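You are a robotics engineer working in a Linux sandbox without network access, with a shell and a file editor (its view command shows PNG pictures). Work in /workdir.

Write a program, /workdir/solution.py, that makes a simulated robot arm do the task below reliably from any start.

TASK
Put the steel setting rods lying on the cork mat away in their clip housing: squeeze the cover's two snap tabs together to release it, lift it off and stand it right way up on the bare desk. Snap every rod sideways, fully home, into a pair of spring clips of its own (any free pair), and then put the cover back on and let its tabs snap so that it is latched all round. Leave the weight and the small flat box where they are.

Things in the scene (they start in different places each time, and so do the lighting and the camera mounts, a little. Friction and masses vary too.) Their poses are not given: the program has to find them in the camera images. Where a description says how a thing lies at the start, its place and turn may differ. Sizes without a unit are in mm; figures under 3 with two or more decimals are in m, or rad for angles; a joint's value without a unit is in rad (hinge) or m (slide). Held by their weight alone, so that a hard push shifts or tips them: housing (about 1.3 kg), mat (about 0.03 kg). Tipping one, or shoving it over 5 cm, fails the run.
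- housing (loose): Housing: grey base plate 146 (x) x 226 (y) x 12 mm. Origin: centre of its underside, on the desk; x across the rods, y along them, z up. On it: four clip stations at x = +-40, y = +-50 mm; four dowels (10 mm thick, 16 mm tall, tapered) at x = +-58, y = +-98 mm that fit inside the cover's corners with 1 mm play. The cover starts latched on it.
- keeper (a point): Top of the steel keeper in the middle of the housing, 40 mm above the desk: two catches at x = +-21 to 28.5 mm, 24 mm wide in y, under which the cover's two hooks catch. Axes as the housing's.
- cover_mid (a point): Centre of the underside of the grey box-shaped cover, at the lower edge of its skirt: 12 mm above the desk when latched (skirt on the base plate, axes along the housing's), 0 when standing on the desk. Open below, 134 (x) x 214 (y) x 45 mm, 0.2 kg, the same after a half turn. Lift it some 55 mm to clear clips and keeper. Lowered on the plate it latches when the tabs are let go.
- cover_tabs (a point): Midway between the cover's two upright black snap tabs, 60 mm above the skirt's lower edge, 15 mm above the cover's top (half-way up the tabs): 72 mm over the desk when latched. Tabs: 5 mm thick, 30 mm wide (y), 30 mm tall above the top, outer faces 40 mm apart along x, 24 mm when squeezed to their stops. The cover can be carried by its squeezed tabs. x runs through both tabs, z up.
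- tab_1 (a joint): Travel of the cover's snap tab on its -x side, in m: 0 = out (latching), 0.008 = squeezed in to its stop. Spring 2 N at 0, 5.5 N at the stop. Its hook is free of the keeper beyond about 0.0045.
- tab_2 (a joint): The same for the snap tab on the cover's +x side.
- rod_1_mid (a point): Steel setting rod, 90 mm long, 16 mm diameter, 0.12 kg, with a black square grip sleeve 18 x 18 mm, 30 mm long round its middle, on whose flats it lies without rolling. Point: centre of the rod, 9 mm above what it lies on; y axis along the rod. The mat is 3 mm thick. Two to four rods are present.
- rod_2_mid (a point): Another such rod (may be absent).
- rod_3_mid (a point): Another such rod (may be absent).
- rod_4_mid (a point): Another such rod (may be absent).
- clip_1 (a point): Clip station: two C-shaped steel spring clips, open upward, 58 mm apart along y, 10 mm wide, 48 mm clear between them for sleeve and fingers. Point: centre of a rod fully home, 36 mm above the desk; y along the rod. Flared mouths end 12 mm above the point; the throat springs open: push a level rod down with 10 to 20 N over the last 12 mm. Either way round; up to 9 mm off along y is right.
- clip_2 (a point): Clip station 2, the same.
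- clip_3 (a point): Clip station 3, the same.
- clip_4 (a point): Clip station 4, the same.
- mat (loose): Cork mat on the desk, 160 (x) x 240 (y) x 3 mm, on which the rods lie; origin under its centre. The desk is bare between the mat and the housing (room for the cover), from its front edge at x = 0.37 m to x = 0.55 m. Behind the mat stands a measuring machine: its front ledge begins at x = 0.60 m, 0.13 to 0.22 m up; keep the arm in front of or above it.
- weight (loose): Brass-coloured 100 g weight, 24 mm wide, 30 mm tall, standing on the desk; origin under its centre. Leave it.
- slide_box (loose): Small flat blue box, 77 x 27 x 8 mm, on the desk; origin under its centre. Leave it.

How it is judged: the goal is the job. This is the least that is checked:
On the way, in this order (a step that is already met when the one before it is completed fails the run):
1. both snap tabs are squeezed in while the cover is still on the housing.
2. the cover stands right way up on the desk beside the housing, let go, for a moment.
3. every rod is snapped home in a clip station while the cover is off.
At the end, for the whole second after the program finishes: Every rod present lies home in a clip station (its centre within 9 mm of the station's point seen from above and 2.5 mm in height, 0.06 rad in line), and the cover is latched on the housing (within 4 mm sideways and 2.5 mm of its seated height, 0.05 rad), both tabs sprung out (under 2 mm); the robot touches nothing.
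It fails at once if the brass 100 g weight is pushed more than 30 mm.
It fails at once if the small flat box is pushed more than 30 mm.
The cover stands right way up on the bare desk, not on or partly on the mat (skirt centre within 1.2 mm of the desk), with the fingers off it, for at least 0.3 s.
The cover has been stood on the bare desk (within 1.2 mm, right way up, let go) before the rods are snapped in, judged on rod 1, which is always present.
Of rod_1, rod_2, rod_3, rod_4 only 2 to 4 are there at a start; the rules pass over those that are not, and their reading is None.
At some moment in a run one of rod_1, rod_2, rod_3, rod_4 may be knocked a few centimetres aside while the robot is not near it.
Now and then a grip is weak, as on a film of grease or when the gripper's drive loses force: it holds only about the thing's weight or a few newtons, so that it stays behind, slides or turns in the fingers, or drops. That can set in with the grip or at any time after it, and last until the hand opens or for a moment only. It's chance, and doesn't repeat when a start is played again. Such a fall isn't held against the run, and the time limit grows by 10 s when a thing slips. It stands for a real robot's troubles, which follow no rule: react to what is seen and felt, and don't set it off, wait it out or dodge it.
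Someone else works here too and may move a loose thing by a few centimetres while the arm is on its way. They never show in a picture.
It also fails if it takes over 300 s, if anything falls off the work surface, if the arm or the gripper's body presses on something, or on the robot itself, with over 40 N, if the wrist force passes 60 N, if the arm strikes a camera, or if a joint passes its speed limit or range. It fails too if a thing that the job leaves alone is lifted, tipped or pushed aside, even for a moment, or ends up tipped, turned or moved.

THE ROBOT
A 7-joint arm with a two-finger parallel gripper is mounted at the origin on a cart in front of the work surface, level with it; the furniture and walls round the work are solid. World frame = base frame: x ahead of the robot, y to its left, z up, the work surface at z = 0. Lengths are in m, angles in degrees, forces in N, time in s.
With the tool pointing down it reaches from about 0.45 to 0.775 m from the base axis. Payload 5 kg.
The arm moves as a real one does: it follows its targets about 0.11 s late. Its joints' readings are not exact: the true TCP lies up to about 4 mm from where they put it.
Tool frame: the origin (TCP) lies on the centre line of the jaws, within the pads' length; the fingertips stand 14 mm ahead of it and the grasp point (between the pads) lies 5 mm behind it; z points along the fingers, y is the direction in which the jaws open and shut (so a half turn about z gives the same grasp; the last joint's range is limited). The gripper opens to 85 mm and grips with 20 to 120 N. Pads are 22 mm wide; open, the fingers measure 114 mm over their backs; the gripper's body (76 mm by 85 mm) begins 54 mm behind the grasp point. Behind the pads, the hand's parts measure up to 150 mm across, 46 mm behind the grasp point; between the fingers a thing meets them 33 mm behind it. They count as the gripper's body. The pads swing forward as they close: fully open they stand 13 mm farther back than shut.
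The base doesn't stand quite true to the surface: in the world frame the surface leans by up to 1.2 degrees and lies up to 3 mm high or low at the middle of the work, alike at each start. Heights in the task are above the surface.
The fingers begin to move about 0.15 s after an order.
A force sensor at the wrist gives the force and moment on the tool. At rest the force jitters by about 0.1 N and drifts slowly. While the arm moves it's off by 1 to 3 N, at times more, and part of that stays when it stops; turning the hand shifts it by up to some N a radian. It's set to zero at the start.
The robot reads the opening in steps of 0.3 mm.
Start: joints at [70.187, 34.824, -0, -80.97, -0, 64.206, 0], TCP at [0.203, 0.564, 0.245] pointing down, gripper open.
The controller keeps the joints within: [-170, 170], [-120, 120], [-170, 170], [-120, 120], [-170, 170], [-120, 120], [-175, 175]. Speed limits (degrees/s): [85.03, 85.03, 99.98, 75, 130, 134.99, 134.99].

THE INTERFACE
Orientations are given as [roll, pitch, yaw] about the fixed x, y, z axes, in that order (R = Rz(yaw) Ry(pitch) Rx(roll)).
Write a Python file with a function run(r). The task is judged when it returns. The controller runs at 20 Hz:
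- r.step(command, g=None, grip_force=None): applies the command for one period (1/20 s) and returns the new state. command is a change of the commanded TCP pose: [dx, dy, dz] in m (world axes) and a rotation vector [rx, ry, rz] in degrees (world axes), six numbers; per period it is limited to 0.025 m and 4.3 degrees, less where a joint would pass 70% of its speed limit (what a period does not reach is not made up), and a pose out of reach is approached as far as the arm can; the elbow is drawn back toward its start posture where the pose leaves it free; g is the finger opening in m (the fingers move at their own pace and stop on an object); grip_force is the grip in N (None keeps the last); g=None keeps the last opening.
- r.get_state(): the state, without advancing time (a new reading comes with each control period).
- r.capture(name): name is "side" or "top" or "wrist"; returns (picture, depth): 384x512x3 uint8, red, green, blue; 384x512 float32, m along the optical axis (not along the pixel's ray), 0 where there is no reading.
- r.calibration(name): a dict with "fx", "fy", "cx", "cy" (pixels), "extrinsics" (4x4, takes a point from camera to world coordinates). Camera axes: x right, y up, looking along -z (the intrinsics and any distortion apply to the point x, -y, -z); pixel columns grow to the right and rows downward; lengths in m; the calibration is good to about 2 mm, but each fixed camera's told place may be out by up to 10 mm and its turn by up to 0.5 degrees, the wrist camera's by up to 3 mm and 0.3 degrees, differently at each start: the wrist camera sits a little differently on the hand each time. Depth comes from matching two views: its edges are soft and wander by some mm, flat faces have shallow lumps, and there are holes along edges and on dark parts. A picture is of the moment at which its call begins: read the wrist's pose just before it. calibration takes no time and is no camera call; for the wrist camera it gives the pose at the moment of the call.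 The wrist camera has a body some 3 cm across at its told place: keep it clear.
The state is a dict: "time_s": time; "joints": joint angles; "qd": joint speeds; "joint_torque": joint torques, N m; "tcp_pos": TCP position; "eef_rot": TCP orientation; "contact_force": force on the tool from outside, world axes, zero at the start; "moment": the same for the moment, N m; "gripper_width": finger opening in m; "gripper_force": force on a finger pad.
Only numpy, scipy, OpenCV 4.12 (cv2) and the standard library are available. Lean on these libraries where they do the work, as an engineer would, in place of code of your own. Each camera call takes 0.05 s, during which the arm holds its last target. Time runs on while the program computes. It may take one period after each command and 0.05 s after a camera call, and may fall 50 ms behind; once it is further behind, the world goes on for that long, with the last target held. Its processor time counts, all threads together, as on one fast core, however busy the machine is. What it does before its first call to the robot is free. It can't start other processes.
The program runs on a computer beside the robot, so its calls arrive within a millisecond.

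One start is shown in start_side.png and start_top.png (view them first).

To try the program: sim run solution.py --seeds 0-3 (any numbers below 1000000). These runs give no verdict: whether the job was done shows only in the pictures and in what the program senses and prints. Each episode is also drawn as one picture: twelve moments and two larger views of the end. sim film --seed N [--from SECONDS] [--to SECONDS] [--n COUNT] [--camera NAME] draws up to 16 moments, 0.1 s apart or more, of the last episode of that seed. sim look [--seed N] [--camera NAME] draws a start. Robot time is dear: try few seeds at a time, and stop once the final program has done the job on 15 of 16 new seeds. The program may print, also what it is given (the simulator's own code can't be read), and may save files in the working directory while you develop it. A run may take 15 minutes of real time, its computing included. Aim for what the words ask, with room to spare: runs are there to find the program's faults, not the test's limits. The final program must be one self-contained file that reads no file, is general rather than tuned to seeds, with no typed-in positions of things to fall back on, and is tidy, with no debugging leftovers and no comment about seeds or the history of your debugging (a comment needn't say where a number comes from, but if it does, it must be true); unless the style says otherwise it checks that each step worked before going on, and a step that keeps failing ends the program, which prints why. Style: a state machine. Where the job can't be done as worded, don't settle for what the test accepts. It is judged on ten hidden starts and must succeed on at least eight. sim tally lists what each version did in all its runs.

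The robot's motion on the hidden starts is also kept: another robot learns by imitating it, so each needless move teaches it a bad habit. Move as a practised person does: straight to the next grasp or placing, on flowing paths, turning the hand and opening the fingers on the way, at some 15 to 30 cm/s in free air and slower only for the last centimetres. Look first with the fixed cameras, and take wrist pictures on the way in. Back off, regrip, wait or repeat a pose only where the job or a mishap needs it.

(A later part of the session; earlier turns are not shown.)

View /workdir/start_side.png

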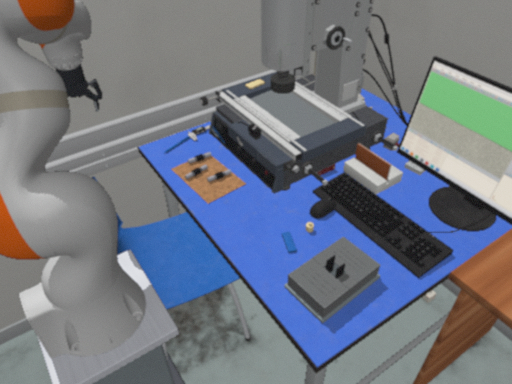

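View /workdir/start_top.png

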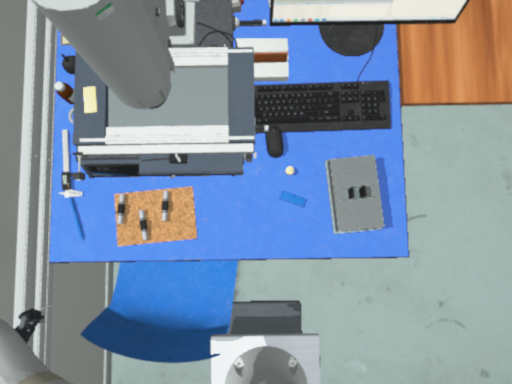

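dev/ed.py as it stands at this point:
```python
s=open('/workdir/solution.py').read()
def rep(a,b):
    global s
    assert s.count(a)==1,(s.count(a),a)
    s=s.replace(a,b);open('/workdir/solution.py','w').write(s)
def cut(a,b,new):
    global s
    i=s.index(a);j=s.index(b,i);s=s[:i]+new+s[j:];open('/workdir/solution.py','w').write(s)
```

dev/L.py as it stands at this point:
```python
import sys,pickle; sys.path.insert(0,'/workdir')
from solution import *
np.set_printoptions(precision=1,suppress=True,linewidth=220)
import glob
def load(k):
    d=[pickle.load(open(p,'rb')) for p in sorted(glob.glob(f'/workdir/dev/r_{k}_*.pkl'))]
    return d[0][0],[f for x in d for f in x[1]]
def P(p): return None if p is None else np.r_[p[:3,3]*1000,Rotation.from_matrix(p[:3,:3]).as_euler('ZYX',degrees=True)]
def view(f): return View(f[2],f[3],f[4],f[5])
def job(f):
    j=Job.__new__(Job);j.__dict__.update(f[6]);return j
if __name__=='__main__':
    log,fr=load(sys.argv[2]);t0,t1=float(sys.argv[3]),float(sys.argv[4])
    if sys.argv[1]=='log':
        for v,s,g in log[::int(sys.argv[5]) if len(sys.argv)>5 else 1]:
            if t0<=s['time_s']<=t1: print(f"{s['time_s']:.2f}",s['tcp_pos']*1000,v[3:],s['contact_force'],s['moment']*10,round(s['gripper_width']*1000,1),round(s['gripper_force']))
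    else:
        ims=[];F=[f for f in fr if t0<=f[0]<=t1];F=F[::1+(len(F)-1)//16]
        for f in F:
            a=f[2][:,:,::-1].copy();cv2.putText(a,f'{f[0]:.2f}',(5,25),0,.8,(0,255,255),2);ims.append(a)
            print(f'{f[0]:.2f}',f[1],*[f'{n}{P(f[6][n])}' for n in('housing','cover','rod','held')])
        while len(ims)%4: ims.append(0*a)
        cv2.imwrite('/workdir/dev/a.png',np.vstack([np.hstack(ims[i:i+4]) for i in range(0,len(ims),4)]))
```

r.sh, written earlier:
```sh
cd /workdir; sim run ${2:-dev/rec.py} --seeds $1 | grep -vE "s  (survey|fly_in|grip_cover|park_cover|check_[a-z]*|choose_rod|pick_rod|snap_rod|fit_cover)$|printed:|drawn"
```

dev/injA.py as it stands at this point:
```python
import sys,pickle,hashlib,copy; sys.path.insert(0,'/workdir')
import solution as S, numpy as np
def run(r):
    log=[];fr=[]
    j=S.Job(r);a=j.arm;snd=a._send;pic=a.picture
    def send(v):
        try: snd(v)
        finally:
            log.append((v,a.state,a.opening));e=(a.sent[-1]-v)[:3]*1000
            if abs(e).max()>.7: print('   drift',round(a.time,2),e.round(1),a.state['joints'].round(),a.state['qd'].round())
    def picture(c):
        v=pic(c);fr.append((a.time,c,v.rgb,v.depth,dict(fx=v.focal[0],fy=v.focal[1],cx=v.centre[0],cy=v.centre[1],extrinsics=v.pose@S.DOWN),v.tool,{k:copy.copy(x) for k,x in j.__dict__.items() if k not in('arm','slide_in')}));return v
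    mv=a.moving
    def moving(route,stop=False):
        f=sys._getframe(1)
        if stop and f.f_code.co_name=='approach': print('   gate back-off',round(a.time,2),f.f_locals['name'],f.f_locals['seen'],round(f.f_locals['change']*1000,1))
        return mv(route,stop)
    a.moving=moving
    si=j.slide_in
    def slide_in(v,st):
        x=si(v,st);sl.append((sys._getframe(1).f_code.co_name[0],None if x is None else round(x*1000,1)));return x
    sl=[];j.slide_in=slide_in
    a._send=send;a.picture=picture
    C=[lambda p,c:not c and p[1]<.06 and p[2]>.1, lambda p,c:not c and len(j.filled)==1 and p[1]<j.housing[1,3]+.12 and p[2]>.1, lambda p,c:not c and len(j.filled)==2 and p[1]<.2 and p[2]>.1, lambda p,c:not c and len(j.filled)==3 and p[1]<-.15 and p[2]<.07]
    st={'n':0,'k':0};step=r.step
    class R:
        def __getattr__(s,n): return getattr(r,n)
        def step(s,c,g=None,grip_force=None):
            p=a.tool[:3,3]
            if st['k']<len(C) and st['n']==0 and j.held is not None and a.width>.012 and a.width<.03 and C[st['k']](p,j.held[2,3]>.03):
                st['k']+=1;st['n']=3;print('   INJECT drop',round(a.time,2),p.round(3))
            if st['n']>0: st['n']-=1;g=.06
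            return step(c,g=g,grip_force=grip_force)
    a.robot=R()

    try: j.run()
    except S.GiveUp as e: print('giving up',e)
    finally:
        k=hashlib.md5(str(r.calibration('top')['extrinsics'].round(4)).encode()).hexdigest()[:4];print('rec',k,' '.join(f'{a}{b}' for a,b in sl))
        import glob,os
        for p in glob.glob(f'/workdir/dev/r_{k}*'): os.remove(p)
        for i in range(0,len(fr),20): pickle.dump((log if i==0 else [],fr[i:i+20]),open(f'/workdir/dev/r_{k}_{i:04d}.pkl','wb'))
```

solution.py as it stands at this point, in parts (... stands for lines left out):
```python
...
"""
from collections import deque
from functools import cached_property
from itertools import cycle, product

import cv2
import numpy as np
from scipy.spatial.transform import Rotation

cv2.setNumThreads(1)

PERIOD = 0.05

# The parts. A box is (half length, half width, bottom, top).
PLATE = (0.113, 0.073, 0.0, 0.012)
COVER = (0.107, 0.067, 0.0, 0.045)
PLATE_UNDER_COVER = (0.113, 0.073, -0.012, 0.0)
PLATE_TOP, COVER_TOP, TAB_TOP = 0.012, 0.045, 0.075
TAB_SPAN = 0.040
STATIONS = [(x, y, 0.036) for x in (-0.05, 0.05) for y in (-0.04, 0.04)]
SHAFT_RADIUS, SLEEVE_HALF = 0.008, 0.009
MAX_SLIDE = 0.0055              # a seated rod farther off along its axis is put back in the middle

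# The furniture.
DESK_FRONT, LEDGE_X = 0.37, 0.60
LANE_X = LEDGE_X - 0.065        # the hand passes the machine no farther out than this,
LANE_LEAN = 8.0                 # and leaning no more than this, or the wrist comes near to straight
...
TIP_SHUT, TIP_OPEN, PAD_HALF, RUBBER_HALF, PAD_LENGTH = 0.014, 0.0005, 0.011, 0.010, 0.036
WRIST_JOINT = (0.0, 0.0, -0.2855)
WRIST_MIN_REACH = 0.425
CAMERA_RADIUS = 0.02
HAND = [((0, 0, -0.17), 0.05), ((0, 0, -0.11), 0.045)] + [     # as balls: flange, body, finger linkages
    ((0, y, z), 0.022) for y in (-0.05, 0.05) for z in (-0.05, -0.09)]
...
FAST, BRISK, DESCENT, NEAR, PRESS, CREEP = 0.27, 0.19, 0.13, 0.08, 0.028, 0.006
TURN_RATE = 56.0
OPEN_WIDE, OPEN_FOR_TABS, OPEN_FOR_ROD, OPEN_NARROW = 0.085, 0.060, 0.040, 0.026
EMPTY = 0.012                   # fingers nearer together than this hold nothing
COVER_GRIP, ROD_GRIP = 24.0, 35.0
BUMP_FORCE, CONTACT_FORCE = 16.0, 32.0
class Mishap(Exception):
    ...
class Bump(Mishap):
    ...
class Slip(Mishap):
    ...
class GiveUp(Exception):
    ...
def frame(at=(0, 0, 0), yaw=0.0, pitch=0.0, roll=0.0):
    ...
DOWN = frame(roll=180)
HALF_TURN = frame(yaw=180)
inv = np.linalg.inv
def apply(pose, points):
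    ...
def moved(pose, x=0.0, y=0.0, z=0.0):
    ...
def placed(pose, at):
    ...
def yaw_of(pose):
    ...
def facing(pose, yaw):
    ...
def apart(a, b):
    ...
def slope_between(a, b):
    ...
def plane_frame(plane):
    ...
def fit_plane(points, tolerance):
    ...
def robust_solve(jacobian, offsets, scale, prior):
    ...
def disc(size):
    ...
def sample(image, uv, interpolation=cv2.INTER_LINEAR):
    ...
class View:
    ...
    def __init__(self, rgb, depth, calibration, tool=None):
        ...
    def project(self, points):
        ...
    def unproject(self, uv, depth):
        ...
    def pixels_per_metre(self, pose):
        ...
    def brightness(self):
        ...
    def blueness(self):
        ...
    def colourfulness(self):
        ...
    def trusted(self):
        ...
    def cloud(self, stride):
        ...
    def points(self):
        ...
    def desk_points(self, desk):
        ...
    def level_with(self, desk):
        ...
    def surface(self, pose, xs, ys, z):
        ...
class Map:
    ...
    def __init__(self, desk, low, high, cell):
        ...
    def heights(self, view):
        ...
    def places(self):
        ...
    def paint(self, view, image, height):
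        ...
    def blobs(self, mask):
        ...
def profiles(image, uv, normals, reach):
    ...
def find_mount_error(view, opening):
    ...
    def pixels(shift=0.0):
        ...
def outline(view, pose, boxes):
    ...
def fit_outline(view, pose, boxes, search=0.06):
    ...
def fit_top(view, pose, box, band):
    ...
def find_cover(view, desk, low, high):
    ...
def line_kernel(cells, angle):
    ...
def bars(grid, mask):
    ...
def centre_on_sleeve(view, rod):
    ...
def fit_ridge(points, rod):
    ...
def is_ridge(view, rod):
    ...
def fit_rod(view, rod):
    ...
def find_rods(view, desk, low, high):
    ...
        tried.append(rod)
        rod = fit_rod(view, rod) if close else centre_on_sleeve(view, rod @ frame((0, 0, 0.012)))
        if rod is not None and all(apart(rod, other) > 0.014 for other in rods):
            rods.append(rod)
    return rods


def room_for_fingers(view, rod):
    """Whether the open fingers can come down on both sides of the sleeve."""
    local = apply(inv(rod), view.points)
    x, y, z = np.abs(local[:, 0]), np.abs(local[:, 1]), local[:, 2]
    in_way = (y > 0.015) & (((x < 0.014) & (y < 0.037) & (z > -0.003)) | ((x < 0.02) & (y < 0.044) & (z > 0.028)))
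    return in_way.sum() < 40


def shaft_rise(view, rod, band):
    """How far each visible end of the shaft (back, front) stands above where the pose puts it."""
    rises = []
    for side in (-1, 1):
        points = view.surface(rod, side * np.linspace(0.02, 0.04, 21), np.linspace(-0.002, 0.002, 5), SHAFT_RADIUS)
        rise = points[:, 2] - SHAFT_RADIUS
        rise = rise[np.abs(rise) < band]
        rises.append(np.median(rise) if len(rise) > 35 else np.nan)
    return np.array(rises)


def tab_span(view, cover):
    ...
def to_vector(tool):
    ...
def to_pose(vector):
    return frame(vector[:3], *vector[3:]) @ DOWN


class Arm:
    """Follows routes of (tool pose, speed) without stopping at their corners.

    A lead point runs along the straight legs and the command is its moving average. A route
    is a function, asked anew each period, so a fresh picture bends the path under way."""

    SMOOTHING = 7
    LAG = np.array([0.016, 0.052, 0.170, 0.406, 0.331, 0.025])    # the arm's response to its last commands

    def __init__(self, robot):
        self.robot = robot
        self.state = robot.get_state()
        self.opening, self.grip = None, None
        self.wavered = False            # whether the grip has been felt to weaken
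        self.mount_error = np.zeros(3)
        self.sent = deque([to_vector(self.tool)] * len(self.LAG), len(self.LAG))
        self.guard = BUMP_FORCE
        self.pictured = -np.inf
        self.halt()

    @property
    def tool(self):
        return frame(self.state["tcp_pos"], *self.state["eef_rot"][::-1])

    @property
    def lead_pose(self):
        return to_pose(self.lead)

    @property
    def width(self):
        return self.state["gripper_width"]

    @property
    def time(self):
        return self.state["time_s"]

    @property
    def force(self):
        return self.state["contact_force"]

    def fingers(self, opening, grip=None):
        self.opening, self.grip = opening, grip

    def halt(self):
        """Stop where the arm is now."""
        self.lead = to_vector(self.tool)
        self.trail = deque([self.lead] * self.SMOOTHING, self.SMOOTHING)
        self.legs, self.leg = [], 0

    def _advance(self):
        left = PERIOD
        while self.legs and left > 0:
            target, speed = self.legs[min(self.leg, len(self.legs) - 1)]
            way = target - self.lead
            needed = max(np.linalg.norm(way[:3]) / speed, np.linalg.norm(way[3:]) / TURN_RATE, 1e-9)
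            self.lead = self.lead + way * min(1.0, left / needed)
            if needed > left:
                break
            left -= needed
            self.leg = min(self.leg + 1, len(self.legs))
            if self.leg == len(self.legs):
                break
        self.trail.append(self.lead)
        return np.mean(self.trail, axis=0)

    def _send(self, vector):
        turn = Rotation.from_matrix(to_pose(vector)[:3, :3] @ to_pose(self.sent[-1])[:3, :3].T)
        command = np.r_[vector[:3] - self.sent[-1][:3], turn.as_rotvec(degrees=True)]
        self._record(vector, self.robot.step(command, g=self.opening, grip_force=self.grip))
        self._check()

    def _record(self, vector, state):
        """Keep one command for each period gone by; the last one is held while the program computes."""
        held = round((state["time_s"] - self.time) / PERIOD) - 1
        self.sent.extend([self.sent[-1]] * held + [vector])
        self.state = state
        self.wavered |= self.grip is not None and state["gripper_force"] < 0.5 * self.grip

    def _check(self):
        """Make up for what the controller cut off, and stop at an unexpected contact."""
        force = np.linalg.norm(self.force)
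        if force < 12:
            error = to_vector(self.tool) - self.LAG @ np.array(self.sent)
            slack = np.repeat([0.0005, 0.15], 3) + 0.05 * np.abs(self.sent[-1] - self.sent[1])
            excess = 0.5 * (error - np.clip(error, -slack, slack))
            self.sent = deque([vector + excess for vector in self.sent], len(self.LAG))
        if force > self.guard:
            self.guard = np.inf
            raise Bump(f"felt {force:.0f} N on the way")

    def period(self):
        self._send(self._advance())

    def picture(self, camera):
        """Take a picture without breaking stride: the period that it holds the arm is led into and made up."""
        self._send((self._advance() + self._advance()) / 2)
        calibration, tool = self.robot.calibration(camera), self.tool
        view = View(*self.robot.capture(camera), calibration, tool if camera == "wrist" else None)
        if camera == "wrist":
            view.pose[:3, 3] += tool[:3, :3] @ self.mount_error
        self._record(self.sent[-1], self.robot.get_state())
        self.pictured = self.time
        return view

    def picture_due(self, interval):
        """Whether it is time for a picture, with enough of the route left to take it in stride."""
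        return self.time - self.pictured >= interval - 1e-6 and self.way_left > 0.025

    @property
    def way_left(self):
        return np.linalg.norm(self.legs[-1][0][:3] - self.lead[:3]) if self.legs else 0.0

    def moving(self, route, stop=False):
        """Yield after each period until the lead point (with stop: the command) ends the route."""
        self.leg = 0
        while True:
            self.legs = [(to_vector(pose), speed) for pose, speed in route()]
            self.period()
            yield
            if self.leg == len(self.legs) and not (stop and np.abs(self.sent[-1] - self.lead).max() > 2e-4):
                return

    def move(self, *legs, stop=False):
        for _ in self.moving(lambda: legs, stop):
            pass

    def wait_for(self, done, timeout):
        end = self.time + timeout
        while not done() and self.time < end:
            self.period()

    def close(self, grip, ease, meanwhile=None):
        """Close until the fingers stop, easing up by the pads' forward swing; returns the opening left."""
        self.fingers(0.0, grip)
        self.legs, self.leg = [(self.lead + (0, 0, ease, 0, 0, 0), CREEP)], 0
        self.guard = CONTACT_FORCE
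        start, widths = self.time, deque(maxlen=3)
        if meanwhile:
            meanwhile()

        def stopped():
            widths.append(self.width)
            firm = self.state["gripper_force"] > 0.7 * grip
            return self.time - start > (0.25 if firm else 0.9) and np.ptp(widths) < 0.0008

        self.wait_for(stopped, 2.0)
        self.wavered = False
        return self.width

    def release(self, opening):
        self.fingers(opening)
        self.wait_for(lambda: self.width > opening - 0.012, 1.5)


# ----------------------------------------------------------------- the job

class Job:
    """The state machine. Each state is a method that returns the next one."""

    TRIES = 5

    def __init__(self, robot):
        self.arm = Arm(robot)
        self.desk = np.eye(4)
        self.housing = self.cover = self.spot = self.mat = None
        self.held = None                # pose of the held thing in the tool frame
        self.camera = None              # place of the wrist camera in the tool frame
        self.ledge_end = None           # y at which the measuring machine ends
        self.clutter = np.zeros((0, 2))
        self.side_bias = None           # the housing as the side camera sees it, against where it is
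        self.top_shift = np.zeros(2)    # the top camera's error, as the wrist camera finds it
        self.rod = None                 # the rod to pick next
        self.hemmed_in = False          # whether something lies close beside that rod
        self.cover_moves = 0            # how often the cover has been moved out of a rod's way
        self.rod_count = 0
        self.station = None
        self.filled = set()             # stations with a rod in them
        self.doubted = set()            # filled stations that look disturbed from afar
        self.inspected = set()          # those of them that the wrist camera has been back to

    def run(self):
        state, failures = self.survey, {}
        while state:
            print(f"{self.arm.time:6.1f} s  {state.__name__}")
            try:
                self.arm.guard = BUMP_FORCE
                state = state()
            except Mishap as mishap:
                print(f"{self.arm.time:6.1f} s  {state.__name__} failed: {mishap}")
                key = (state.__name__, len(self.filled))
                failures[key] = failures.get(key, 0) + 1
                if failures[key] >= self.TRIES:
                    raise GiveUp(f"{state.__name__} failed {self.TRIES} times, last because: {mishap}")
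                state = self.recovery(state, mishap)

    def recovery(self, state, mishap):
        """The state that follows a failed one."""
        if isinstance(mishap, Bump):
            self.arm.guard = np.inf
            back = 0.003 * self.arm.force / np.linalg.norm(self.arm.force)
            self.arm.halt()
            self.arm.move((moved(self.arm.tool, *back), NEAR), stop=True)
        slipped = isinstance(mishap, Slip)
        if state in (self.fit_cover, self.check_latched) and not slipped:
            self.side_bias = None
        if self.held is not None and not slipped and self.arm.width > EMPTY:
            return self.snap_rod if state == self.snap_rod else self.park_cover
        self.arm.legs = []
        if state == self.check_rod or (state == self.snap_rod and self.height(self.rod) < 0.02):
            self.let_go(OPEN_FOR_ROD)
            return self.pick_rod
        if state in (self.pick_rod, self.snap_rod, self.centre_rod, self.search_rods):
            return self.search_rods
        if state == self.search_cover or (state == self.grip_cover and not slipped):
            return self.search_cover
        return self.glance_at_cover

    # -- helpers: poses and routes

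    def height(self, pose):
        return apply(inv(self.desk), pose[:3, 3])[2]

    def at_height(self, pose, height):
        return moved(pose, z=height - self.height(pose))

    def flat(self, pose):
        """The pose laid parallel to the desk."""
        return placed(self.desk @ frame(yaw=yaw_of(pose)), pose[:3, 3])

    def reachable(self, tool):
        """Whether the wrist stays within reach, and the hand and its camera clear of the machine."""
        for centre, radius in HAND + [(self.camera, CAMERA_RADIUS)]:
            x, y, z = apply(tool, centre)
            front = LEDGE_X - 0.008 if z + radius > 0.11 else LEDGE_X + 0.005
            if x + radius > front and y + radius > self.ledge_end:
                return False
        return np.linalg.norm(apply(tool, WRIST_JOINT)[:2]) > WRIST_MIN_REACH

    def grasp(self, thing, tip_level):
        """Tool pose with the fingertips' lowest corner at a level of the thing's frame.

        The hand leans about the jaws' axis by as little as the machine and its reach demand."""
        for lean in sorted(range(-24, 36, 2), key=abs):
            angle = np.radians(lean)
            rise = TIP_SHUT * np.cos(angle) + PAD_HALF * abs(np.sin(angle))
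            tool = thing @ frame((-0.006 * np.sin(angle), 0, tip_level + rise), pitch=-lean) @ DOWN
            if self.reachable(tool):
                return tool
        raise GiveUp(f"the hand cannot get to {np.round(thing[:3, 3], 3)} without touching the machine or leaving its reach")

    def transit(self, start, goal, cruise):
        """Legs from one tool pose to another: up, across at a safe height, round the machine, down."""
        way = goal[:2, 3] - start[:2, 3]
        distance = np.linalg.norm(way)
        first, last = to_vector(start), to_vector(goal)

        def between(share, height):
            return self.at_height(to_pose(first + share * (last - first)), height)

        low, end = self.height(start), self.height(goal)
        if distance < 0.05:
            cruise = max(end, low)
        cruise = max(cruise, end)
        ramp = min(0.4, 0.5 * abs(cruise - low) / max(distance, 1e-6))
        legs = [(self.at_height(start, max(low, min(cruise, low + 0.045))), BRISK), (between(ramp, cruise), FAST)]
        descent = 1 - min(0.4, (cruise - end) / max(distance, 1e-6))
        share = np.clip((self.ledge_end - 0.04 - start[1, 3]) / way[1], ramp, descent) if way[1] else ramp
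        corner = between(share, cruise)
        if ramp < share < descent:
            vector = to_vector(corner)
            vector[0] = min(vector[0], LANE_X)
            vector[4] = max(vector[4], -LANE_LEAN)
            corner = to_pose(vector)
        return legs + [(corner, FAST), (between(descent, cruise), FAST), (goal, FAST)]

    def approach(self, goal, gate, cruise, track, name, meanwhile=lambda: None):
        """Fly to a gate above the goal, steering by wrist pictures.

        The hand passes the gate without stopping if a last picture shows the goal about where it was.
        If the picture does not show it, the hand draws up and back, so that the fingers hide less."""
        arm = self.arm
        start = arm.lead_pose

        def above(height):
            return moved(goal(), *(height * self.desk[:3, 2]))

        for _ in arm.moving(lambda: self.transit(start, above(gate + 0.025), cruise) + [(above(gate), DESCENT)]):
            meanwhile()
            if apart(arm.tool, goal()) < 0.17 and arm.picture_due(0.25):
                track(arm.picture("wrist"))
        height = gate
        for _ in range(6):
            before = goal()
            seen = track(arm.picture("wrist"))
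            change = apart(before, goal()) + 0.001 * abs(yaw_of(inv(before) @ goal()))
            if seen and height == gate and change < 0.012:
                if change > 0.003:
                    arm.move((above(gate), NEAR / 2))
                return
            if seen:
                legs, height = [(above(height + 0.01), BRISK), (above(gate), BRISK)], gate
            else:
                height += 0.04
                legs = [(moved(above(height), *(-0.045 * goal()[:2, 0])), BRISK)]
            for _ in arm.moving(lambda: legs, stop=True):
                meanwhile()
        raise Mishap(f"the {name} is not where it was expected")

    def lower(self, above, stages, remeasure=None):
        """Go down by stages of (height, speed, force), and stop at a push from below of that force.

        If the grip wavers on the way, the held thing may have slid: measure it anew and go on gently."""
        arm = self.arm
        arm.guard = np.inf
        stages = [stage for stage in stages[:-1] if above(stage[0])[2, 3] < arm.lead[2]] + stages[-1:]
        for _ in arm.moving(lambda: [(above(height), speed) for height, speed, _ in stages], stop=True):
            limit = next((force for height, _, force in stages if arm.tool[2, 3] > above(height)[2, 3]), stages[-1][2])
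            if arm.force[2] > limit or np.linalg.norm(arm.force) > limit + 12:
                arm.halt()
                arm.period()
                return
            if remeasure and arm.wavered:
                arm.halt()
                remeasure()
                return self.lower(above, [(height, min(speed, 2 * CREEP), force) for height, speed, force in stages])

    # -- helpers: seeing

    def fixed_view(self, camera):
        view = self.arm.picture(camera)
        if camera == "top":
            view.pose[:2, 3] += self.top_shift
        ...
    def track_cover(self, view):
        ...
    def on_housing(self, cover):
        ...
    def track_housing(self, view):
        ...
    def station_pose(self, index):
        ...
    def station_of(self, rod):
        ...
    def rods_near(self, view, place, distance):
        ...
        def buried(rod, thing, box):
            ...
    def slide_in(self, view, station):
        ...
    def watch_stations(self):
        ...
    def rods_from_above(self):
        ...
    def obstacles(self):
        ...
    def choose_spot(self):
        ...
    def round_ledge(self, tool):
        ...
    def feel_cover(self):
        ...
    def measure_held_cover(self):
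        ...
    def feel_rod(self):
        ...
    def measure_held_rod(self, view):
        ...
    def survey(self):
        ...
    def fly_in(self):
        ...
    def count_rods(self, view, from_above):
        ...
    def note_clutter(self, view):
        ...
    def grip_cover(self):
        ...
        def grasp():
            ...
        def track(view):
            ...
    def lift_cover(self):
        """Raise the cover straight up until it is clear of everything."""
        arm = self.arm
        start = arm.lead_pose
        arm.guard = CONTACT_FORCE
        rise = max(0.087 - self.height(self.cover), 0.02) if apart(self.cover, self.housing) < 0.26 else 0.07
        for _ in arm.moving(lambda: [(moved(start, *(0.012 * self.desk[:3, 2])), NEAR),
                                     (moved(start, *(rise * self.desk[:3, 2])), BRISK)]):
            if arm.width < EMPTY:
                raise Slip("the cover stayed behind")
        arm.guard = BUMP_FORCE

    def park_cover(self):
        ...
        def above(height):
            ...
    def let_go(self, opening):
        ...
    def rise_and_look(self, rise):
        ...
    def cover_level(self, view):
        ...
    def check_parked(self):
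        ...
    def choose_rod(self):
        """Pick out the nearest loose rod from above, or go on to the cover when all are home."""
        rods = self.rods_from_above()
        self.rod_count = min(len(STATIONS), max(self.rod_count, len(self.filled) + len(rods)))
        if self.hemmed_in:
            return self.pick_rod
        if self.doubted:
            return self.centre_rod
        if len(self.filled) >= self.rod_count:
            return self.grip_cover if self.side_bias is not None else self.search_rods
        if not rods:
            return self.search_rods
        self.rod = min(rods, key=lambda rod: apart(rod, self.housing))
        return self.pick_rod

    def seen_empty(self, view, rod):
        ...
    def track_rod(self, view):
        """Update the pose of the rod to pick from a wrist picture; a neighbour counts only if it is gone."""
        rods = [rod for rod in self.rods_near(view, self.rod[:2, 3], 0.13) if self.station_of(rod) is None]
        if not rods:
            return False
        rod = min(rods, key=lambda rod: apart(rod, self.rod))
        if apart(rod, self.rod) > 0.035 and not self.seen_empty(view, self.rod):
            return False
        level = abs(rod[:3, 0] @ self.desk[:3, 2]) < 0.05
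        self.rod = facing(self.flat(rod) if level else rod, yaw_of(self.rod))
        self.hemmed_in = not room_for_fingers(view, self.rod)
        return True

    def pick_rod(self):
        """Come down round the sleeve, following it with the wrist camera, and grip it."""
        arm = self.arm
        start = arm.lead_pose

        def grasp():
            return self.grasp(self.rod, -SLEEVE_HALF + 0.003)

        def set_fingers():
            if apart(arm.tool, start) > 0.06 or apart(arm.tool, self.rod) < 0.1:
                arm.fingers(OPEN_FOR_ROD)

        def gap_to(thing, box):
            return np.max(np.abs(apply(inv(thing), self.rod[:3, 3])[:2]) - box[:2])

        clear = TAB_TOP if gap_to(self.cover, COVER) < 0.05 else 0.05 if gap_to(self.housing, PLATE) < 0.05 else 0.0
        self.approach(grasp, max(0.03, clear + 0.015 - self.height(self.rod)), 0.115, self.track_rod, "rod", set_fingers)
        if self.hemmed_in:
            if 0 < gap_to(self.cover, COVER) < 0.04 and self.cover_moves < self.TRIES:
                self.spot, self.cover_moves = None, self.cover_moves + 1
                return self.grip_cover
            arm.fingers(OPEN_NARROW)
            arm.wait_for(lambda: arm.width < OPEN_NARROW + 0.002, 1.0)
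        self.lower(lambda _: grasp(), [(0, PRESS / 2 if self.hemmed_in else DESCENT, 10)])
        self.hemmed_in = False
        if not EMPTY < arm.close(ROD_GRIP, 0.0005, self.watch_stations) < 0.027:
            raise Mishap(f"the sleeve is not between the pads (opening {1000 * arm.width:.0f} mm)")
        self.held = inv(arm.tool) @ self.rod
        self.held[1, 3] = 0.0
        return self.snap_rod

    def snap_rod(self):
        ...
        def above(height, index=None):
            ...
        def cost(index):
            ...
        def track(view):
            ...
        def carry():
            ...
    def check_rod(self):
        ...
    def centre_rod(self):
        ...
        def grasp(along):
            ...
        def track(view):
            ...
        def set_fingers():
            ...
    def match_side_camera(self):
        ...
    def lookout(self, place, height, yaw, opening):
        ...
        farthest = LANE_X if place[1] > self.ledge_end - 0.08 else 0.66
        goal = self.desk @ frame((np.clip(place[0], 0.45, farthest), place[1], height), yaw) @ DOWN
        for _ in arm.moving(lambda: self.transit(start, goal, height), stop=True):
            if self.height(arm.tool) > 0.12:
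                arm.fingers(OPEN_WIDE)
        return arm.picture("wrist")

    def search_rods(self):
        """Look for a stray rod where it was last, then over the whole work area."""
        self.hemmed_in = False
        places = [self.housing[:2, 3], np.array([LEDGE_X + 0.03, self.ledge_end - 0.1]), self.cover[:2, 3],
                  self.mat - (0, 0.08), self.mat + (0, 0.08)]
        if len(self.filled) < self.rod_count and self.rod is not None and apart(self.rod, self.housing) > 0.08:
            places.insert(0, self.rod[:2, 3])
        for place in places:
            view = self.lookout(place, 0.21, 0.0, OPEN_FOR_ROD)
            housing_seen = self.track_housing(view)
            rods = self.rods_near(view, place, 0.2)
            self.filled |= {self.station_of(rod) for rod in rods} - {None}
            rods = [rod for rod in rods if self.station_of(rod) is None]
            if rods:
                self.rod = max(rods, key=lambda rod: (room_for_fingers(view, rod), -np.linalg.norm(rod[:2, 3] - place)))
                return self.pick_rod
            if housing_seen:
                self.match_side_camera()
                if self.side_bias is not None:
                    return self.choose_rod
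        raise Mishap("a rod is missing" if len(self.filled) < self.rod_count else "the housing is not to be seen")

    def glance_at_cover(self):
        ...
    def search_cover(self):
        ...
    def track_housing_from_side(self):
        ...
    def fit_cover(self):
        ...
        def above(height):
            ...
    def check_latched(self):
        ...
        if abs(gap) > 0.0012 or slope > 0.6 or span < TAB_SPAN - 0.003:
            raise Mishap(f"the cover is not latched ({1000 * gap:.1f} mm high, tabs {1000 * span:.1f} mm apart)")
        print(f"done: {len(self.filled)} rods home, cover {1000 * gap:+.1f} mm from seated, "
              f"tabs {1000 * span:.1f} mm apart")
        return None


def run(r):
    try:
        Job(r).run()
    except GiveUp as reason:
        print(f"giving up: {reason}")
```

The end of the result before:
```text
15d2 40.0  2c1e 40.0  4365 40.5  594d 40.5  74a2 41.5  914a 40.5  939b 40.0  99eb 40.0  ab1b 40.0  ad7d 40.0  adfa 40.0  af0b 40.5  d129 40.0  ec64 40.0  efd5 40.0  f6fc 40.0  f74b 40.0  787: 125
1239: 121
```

```bash
cd /workdir/dev && cat > e.py <<'E'
from ed import *
import ed,re
rep('''        raise GiveUp(f"the hand cannot get to {np.round(thing[:3, 3], 3)} without touching the machine or leaving its reach")''',
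'''        raise GiveUp(f"{np.round(thing[:3, 3], 3)} is out of reach or too near the machine")''')
rep('''        self.approach(grasp, max(0.03, clear + 0.015 - self.height(self.rod)), 0.115, self.track_rod, "rod", set_fingers)''',
'''        gate = max(0.03, clear + 0.015 - self.height(self.rod))
        self.approach(grasp, gate, 0.115, self.track_rod, "rod", set_fingers)''')
s=ed.s
i=s.index('    # -- helpers: poses and routes');k=s.index('\n\ndef run(r):')
body=re.sub(r'    # -- [^\n]*\n\n','',s[i:k])
M={re.match(r'    def (\w+)',m).group(1):m.rstrip('\n')+'\n' for m in re.split(r'(?m)^(?=    def )',body) if m.strip()}
order=[('helpers: poses','height at_height flat station_pose station_of on_housing reachable grasp'),
('helpers: moves','transit round_ledge approach lower lift_cover let_go rise_and_look lookout'),
('helpers: seeing','fixed_view count_rods note_clutter obstacles choose_spot track_cover cover_level track_housing match_side_camera track_housing_from_side rods_from_above rods_near seen_empty track_rod slide_in watch_stations'),
('helpers: what the hand holds','feel_cover measure_held_cover feel_rod measure_held_rod'),
('states: the job in its order','survey fly_in grip_cover park_cover check_parked choose_rod pick_rod snap_rod check_rod fit_cover check_latched'),
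('states: after a mishap','centre_rod search_rods glance_at_cover search_cover')]
out=''
for t,n in order:
    out+=f'    # -- {t}\n\n'+''.join(M.pop(x)+'\n' for x in n.split())
assert not M,M.keys()
open('/workdir/solution.py','w').write(s[:i]+out.rstrip('\n')+'\n'+s[k:])
E
python3 e.py; cd ..; python3 -m pyflakes solution.py; python3 -c "import solution"; awk 'length>120{print FNR": "length}' solution.py; tail -12 solution.py; sh dev/r.sh 27 dev/injA.py
```

```text
            if cover is not None:
                self.cover = cover
                if self.track_cover(view):
                    return self.grip_cover
        raise Mishap("the cover is not to be seen")


def run(r):
    try:
        Job(r).run()
    except GiveUp as reason:
        print(f"giving up: {reason}")
seed 27: ran (62.58 s, 0.42 s of it while the program computed)
  peaks (forces smoothed over 0.04 s; joint_speed as a share of its limit): {'wrist_N': 20.77, 'joint_speed': 0.62}
       INJECT drop 13.5 [0.507 0.05  0.113]
      14.0 s  snap_rod failed: the rod slipped from the fingers
      14.0 s  search_rods
       drift 16.35 [-0.5 -0.2  0.8] [  -8.   38.    6. -109.   -3.   14.   -7.] [ -9.  23.  10. -11.  -2. -68. -12.]
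       drift 16.5 [-1.  -0.2  0.6] [  -9.   41.    7. -110.   -3.    5.   -8.] [ -3.  14.   3.  -2.  -2. -27.  -4.]
       INJECT drop 31.6 [ 0.574 -0.136  0.116]
      32.2 s  snap_rod failed: the rod slipped from the fingers
      32.2 s  search_rods
      37.8 s  pick_rod failed: the sleeve is not between the pads (opening 0 mm)
      37.8 s  search_rods
      43.7 s  pick_rod failed: the sleeve is not between the pads (opening 0 mm)
      43.7 s  search_rods
      49.5 s  pick_rod failed: the sleeve is not between the pads (opening 0 mm)
      49.5 s  search_rods
      55.5 s  pick_rod failed: the sleeve is not between the pads (opening 0 mm)
      55.5 s  search_rods
      61.2 s  pick_rod failed: the sleeve is not between the pads (opening 0 mm)
    giving up pick_rod failed 5 times, last because: the sleeve is not between the pads (opening 0 mm)
    rec fe54 c2.0 w2.0 w-0.0
1 run
```

```bash
cd /workdir/dev && python3 L.py pic fe54 31 43; python3 L.py log fe54 35.5 38 2
```

View /workdir/dev/a.png

```text
31.70 wrist housing[ 579.7 -245.7    1.5   -6.    -0.1   -0.6] cover[449.3  -3.9  -0.8 -89.9  -0.6   0. ] rod[ 575.  -135.8  104.3   -5.8    4.5   -0.6] held[  -1.2    0.    11.3   -0.1  -15.9 -180. ]
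32.05 wrist housing[ 579.7 -245.7    1.5   -6.    -0.1   -0.6] cover[449.3  -3.9  -0.8 -89.9  -0.6   0. ] rod[ 605.7 -225.4  106.2   -6.     1.7   -0.6] held[  -1.    -0.    10.6   -0.1  -15.8 -180. ]
33.70 wrist housing[ 579.7 -245.8    1.1   -6.    -0.1   -0.6] cover[449.3  -3.9  -0.8 -89.9  -0.6   0. ] rod[ 620.  -269.2  101.    -6.1    0.5   -0.6] heldNone
34.05 wrist housing[ 579.8 -245.9    0.6   -6.    -0.1   -0.6] cover[449.3  -3.9  -0.8 -89.9  -0.6   0. ] rod[ 610.6 -266.8   21.   -64.3   -1.1   -0.3] heldNone
34.40 wrist housing[ 579.8 -245.9    0.6   -6.    -0.1   -0.6] cover[449.3  -3.9  -0.8 -89.9  -0.6   0. ] rod[ 610.9 -267.    20.9  -64.1   -0.6   -0.3] heldNone
34.75 wrist housing[ 579.8 -245.9    0.6   -6.    -0.1   -0.6] cover[449.3  -3.9  -0.8 -89.9  -0.6   0. ] rod[ 610.5 -266.9   21.   -64.4   -0.6   -0.3] heldNone
35.20 wrist housing[ 579.8 -245.9    0.6   -6.    -0.1   -0.6] cover[449.3  -3.9  -0.8 -89.9  -0.6   0. ] rod[ 610.1 -267.2   20.9  -63.6   -0.6   -0.3] heldNone
39.95 wrist housing[ 579.8 -245.9    0.6   -6.    -0.1   -0.6] cover[449.3  -3.9  -0.8 -89.9  -0.6   0. ] rod[ 607.4 -262.    21.8  -64.1   -0.6   -0.3] heldNone
40.30 wrist housing[ 587.8 -243.7    0.    -3.4   -0.1   -0.6] cover[449.3  -3.9  -0.8 -89.9  -0.6   0. ] rod[ 619.7 -262.7   21.   -61.    -0.9   -0.3] heldNone
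40.65 wrist housing[ 587.8 -243.7    0.    -3.4   -0.1   -0.6] cover[449.3  -3.9  -0.8 -89.9  -0.6   0. ] rod[ 619.9 -262.8   20.8  -61.    -0.6   -0.3] heldNone
41.00 wrist housing[ 587.8 -243.7    0.    -3.4   -0.1   -0.6] cover[449.3  -3.9  -0.8 -89.9  -0.6   0. ] rod[ 619.4 -263.2   20.9  -61.3   -0.6   -0.3] heldNone
41.40 wrist housing[ 587.8 -243.7    0.    -3.4   -0.1   -0.6] cover[449.3  -3.9  -0.8 -89.9  -0.6   0. ] rod[ 619.  -263.7   21.1  -60.2   -0.6   -0.3] heldNone
35.55 [ 608.2 -263.9   75.7] [-64.   -0.6  -0.3] [-2.  -0.1 -0.2] [ 0.1  0.7 -0.1] 34.2 0
35.65 [ 607.6 -262.5   75.9] [-64.1  -0.6  -0.3] [-2.7  0.   0.2] [ 0.1  0.8 -0.1] 26.1 0
35.75 [ 607.2 -261.9   75.8] [-64.1  -0.6  -0.3] [-2.1  0.2 -0. ] [ 0.2  0.8 -0.2] 26.1 0
35.85 [ 607.2 -261.8   75.3] [-64.1  -0.6  -0.3] [-2.1  0.   0. ] [ 0.1  0.8 -0.1] 26.1 0
35.95 [ 607.2 -261.8   74.4] [-64.1  -0.6  -0.3] [-2.1 -0.1  0.2] [ 0.1  0.7 -0.2] 26.1 0
36.05 [ 607.1 -261.8   73.1] [-64.1  -0.6  -0.3] [-2.3 -0.1  0. ] [ 0.   0.7 -0.1] 26.1 0
36.15 [ 607.1 -261.8   71.7] [-64.1  -0.6  -0.3] [-2.1  0.1 -0. ] [ 0.   0.7 -0.2] 26.1 0
36.25 [ 607.1 -261.8   70.3] [-64.1  -0.6  -0.3] [-2.   0.  -0.1] [ 0.   0.7 -0.2] 26.1 0
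36.35 [ 607.1 -261.8   68.9] [-64.1  -0.6  -0.3] [-2.2  0.3 -0. ] [ 0.1  0.7 -0.1] 26.1 0
36.45 [ 607.2 -261.8   67.5] [-64.1  -0.6  -0.3] [-2.1  0.3 -0.1] [ 0.1  0.7 -0.1] 26.1 0
36.55 [ 607.2 -261.9   66.2] [-64.1  -0.6  -0.3] [-2.2 -0.2 -0.2] [ 0.   0.8 -0.1] 26.1 0
36.65 [ 607.2 -261.9   64.7] [-64.1  -0.6  -0.3] [-2.4  0.1 -0.2] [ 0.   0.8 -0.2] 26.1 0
36.75 [ 607.2 -261.9   63.5] [-64.1  -0.6  -0.3] [-4.   0.9  9.6] [ 0.6  5.9 -0.5] 26.1 5
36.85 [ 607.3 -262.    62.5] [-64.2  -0.5  -0.3] [-7.5  2.3 22. ] [ 1.9 14.5 -1.2] 26.1 11
36.95 [ 607.2 -262.2   63.4] [-64.2  -0.5  -0.3] [-4.3  2.8 10.9] [ 4.9  7.  -0.9] 26.1 5
37.05 [ 606.8 -262.3   63.6] [-64.2  -0.5  -0.3] [-9.2 -0.7 11.5] [-2.9 15.6 -0.8] 20.1 6
37.15 [ 606.9 -262.7   63.8] [-64.2  -0.5  -0.3] [-6.8 -2.   9.1] [-5.2 10.9 -0.5] 5.2 4
37.25 [ 607.1 -262.6   63.9] [-64.2  -0.5  -0.3] [-3.3 -1.7  5.8] [-4.2  3.5 -0.2] 0.0 3
37.35 [ 607.1 -262.4   64. ] [-64.2  -0.5  -0.3] [-3.1 -1.7  5.4] [-4.5  3.1 -0.2] 0.0 3
37.45 [ 607.1 -262.4   63.9] [-64.2  -0.5  -0.3] [-3.  -1.8  5.2] [-4.6  2.7 -0.2] 0.0 3
37.55 [ 607.1 -262.4   63.9] [-64.2  -0.5  -0.3] [-2.9 -2.   5.3] [-4.7  2.7 -0.2] 0.0 3
37.65 [ 607.1 -262.3   63.9] [-64.2  -0.5  -0.3] [-2.9 -2.   5.2] [-4.6  2.7 -0.2] 0.0 3
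37.75 [ 607.1 -262.4   63.9] [-64.2  -0.5  -0.3] [-2.9 -2.   5.1] [-4.7  2.7 -0.2] 0.0 3
37.85 [ 607.1 -262.4   64. ] [-64.2  -0.5  -0.3] [-3.  -2.1  5.2] [-4.6  2.6 -0.2] 0.0 3
37.95 [ 607.1 -262.4   64. ] [-64.2  -0.5  -0.3] [-2.9 -2.   5.1] [-4.7  2.7 -0.1] 0.0 3
```

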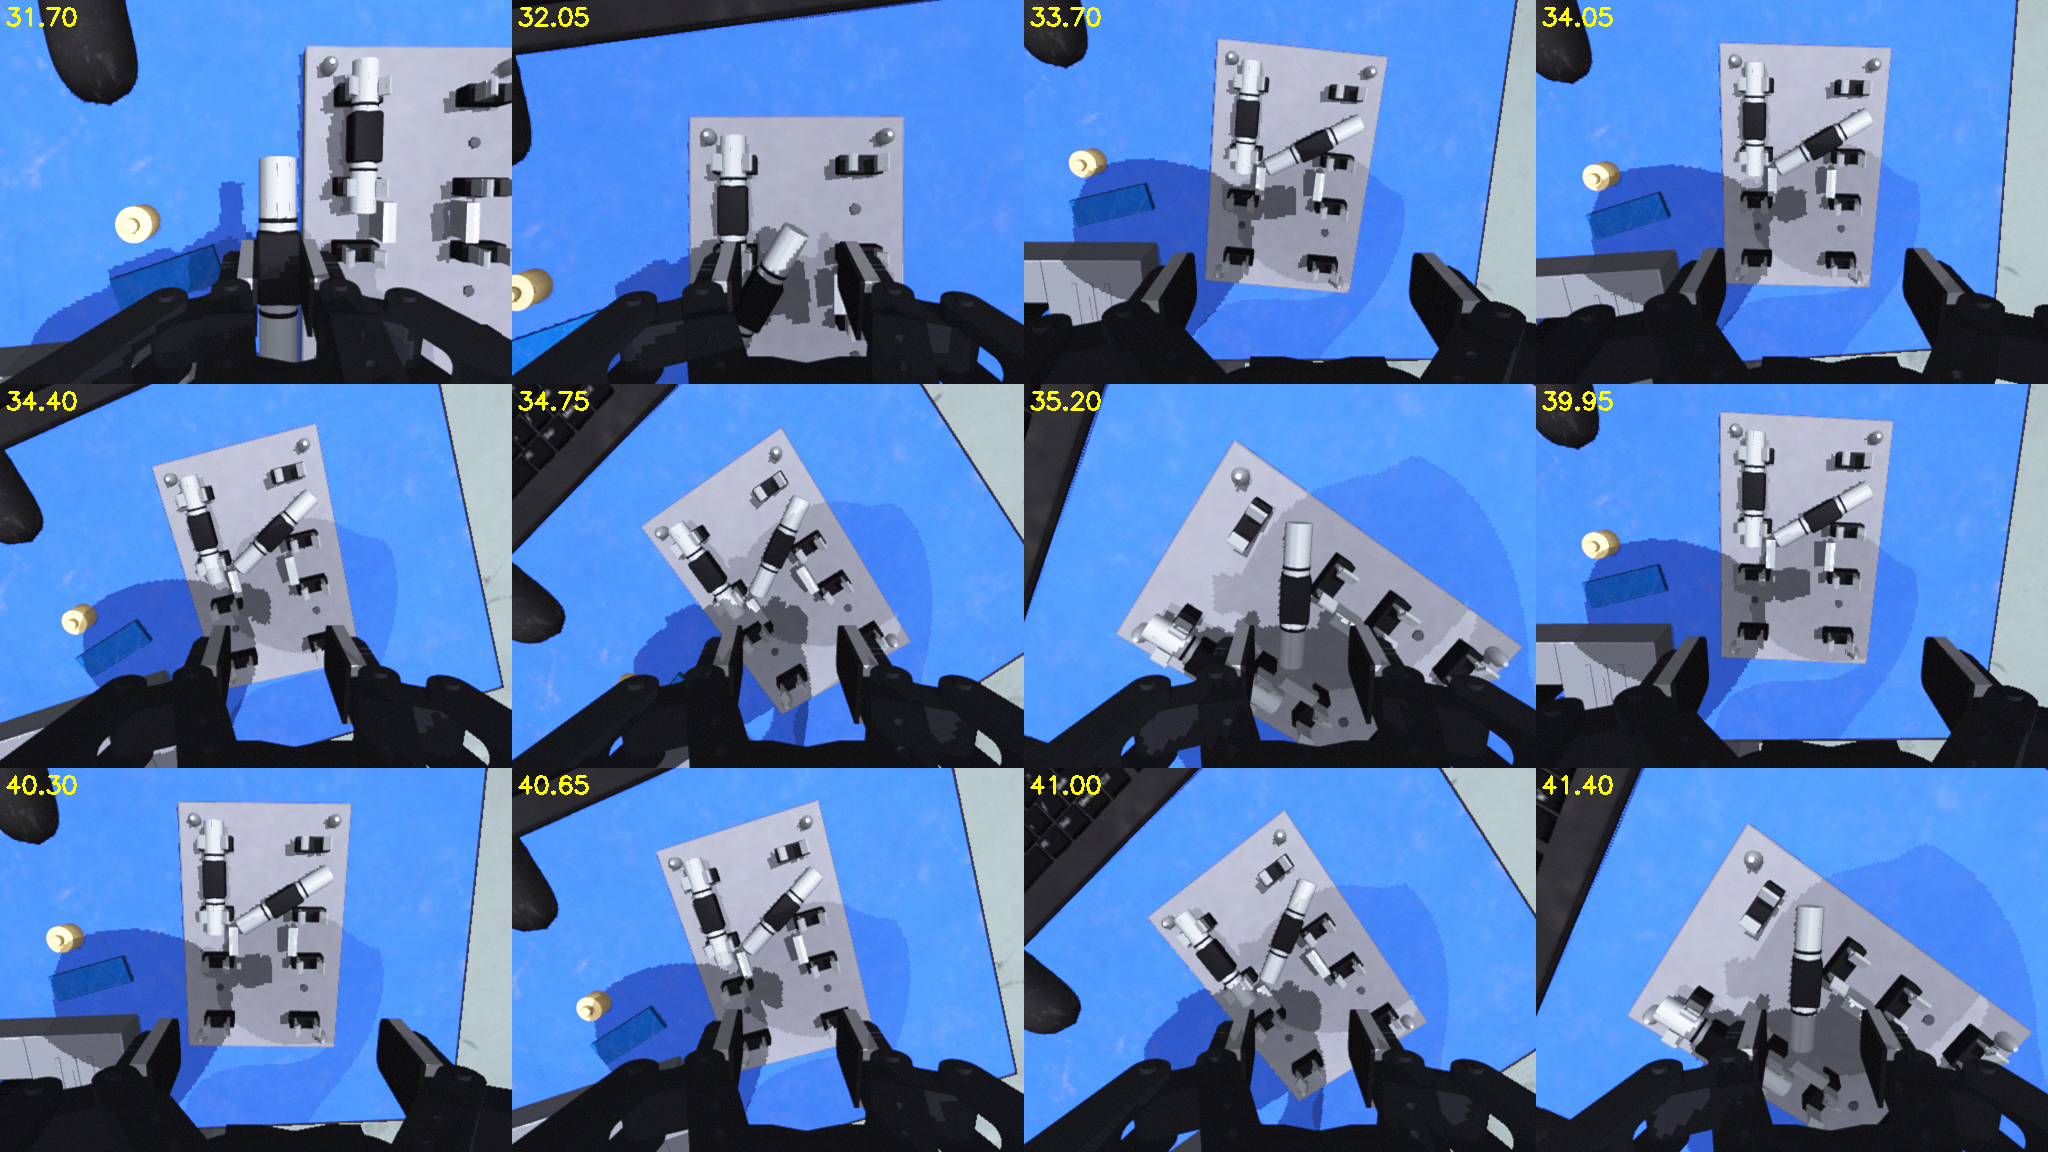

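```bash
cd /workdir/dev && cat > e.py <<'E'
from ed import *
cut('def room_for_fingers','def shaft_rise','''def place_for_fingers(view, rod):
    """The place along the rod, nearest to its middle, where the open fingers can come down; or None."""
    local = apply(inv(rod), view.points)
    local = local[(np.abs(local[:, 0]) < 0.06) & (np.abs(local[:, 1]) > 0.015)]
    y, z = np.abs(local[:, 1]), local[:, 2]
    for along in sorted(np.linspace(-0.032, 0.032, 17), key=abs):
        x = np.abs(local[:, 0] - along)
        if np.sum(((x < 0.014) & (y < 0.037) & (z > -0.003)) | ((x < 0.018) & (y < 0.044) & (z > 0.028))) < 40:
            return along
    return None


''')
rep('''        self.hemmed_in = not room_for_fingers(view, self.rod)
''','''        along = place_for_fingers(view, self.rod)
        self.hemmed_in, self.grip_at = along is None, along or 0.0
''')
rep('''        self.hemmed_in = False          # whether something lies close beside that rod
''','''        self.other_rods = []            # the other loose rods
        self.grip_at = 0.0              # where along that rod the fingers have room
        self.hemmed_in = False          # whether they have room nowhere along it
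''')
rep('''        self.rod = None                 # the rod to pick next
        self.other_rods = []            # the other loose rods
''','''        self.loose_rods = []            # the rods that are to wait their turn
        self.rod = None                 # the rod to pick next
''')
rep('''        self.rod = min(rods, key=lambda rod: apart(rod, self.housing))
''','''        self.rod, *self.loose_rods = sorted(rods, key=lambda rod: apart(rod, self.housing))
''')
rep('''                self.rod = max(rods, key=lambda rod: (room_for_fingers(view, rod), -np.linalg.norm(rod[:2, 3] - place)))
''','''                self.rod = min(rods, key=lambda rod: (place_for_fingers(view, rod) is None,
                                                      np.linalg.norm(rod[:2, 3] - place)))
''')
rep('''        start = arm.lead_pose

        def grasp():
            return self.grasp(self.rod, -SLEEVE_HALF + 0.003)
''','''        start, self.grip_at = arm.lead_pose, 0.0

        def grasp():
            return self.grasp(self.rod @ frame((self.grip_at, 0, 0)), -SLEEVE_HALF + 0.003)
''')
rep('''        self.hemmed_in = False
        if not EMPTY < arm.close(ROD_GRIP, 0.0005, self.watch_stations) < 0.027:
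            raise Mishap(f"the sleeve is not between the pads (opening {1000 * arm.width:.0f} mm)")
        self.held = inv(arm.tool) @ self.rod
        self.held[1, 3] = 0.0
        return self.snap_rod
''','''        self.hemmed_in = False
        if arm.tool[2, 3] > grasp()[2, 3] + 0.012:
            raise Mishap("a finger came down on something")
        if not EMPTY < arm.close(ROD_GRIP, 0.0005, self.watch_stations) < 0.027:
            raise Mishap(f"the rod is not between the pads (opening {1000 * arm.width:.0f} mm)")
        self.held = inv(arm.tool) @ self.rod
        self.held[1, 3] = 0.0
        return self.snap_rod if abs(self.grip_at) < 0.005 else self.lay_rod_out
''')
rep('''    def search_rods(self):
''','''    def lay_rod_out(self):
        """Lay a rod that could only be gripped off its middle on a clear part of the mat."""
        arm = self.arm
        others = np.array([apply(rod, (x, 0, 0))[:2] for rod in self.loose_rods for x in (-0.04, 0, 0.04)])

        def room(place):
            own = place + np.array([(-0.04, 0), (0, 0), (0.04, 0)])
            return np.linalg.norm(own[:, None] - others.reshape(-1, 2), axis=2).min(initial=0.07)

        place = max((self.mat + (0, y) for y in np.linspace(-0.08, 0.08, 17)), key=room)
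        laid = self.desk @ frame((*place, MAT_TOP + SLEEVE_HALF))

        def above(height):
            return laid @ frame((0, 0, height)) @ inv(self.held)

        if not self.reachable(above(0)):
            laid = laid @ inv(inv(self.grasp(laid, -SLEEVE_HALF)) @ laid) @ self.held
        start = arm.lead_pose
        arm.guard = CONTACT_FORCE
        for _ in arm.moving(lambda: self.transit(start, above(0.03), 0.115)):
            self.feel_rod()
            self.rod = arm.tool @ self.held
        self.lower(above, [(0.015, NEAR, 4), (0.0, PRESS, 4)])
        self.rod = laid
        self.let_go(OPEN_FOR_ROD)
        return self.pick_rod

    def search_rods(self):
''')
rep("PLATE_TOP, COVER_TOP, TAB_TOP = 0.012, 0.045, 0.075","MAT_TOP, PLATE_TOP, COVER_TOP, TAB_TOP = 0.003, 0.012, 0.045, 0.075")
E
python3 e.py; python3 - <<'E'
from L import *
for k in ['fe54','15d2','2c1e','74a2','efd5']:
    log,fr=load(k);j=job(fr[-1]);print(k,j.mat,j.ledge_end,j.camera)
    for p in np.linspace(-.08,.08,3):
        print('  ',P(j.grasp(j.desk@frame((j.mat[0],j.mat[1]+p,.012)),-.006)@DOWN))
log,fr=load('fe54')
for f in fr:
    if 33.8<f[0]<42: print(f[0],place_for_fingers(view(f),f[6]['rod']))
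E
```

```text
fe54 [0.5 0.4] 0.020862069 [ 0.1 -0.  -0.1]
   [512.2 271.4  16.5   0.   -4.   -0.7]
   [512.2 351.4  15.6   0.   -4.   -0.7]
   [512.2 431.4  14.7   0.   -4.   -0.7]
15d2 [0.5 0.3] 0.022733327 [ 0.1 -0.  -0.1]
   [500.2 204.3  17.6  -0.    0.1  -0.6]
   [500.2 284.2  16.8  -0.    0.1  -0.6]
   [500.2 364.2  16.1  -0.    0.1  -0.6]
2c1e [0.5 0.3] 0.010970521 [ 0.1 -0.  -0.1]
   [499.9 215.2  17.7   0.    0.2  -0.5]
   [499.9 295.2  17.    0.    0.2  -0.5]
   [499.9 375.1  16.3   0.    0.2  -0.5]
74a2 [0.5 0.3] 0.02122831 [ 0.1 -0.  -0.1]
   [492.7 213.2  17.6   0.    0.   -0.4]
   [492.7 293.2  17.    0.    0.   -0.4]
   [492.7 373.2  16.5   0.    0.   -0.4]
efd5 [0.5 0.3] 0.015784658 [ 0.1 -0.  -0.1]
   [494.3 202.5  18.6   0.    0.2  -0.7]
   [494.3 282.5  17.6   0.    0.2  -0.7]
   [494.3 362.5  16.6   0.    0.2  -0.7]
34.05 -0.024
34.4 -0.024
34.75 None
35.2 -0.028
39.95 -0.024
40.3 -0.028
40.65 -0.024
41.0 None
41.4 -0.028
```

```bash
cd /workdir/dev && cat > e.py <<'E'
from ed import *
cut('''        others = np.array([apply(rod''','''        start = arm.lead_pose
        arm.guard = CONTACT_FORCE
        for _ in arm.moving(lambda: self.transit(start, above(0.03)''','''        axis = [(-0.04, 0, 0), (0, 0, 0), (0.04, 0, 0)]
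        others = np.reshape([apply(rod, axis) for rod in self.loose_rods], (-1, 3))
        places = [self.desk @ frame((*(self.mat + shift), MAT_TOP + SLEEVE_HALF))
                  for shift in product((0, -0.025, -0.05), np.linspace(-0.08, 0.08, 17))]
        places = [place for place in places if self.reachable(place @ inv(self.held))]
        if not places:
            raise GiveUp("the rod cannot be laid on the mat the way it is held")
        laid = max(places, key=lambda place: cdist(apply(place, axis), others).min(initial=0.07))

        def above(height):
            return laid @ frame((0, 0, height)) @ inv(self.held)

''')
rep("from scipy.spatial.transform","from scipy.spatial.distance import cdist\nfrom scipy.spatial.transform")
rep('''        self.hemmed_in, self.grip_at = along is None, along or 0.0
''','''        self.hemmed_in = along is None
        self.grip_at = self.grip_at if self.hemmed_in else along
''')
rep('''            return self.snap_rod if state == self.snap_rod else self.park_cover
''','''            return state if state in (self.snap_rod, self.lay_rod_out) else self.park_cover
''')
rep("(self.pick_rod, self.snap_rod, self.centre_rod, self.search_rods)","(self.pick_rod, self.snap_rod, self.centre_rod, self.lay_rod_out, self.search_rods)")
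E
python3 e.py; python3 -m pyflakes ../solution.py; python3 - <<'E'
from L import *
import os,time
keys=sorted({os.path.basename(p)[2:6] for p in glob.glob('r_*')})
for k in keys:
    try: log,fr=load(k)
    except EOFError: continue
    out=[]
    for f in fr:
        j=job(f)
        if f[1]=='wrist' and j.held is None and j.rod is not None and apart(f[5],j.rod)<.17 and j.height(j.rod)<.015 and j.rod[1,3]>.1:
            j.grip_at=0
            if j.track_rod(view(f)): out.append('H' if j.hemmed_in else round(j.grip_at*1000))
    print(k,out)
E
```

```text
15d2 [0, 0, 0]
1aa0 [0, 0]
2c1e [0, 0, 0, 0, 0, 0, 0, 0, 0, 0, 0, 0, 0, 0]
4365 [0, 0, 0, 0, 0, 0, 0, 0, 0]
594d [0, 0, 0, 0, 0, 0, 0, 0]
74a2 [0, 0, 0, 0, 0, 0, 0, 0, 0]
914a [0, 0, 0, 0, 0, 0]
939b [0, 0, 0, 0, 0, 0, 0, 0]
99eb [0, 0, 0, 0, 0, 0, 0, 0, 0, 0]
ab1b [0, 0, 0, 0, 0, 0, 0, 0, 0]
ad7d [0, 8, 0, 12, 0, -16]
adfa [0, 0, 0, 0, 0]
af0b [0, 0, 0, 0, 0, 0]
d129 [0, 0, 0, 0, 0, 0, 0]
ec64 [0, 0, 0, 0, 0]
efd5 [0, 0, 0, 0, 0, 0, -12, 0, 0, 0]
f6fc [0, 0, 0, 0, 0, 0]
f74b [0, 0, 0, 0]
fe54 [0, 0, 0]
```

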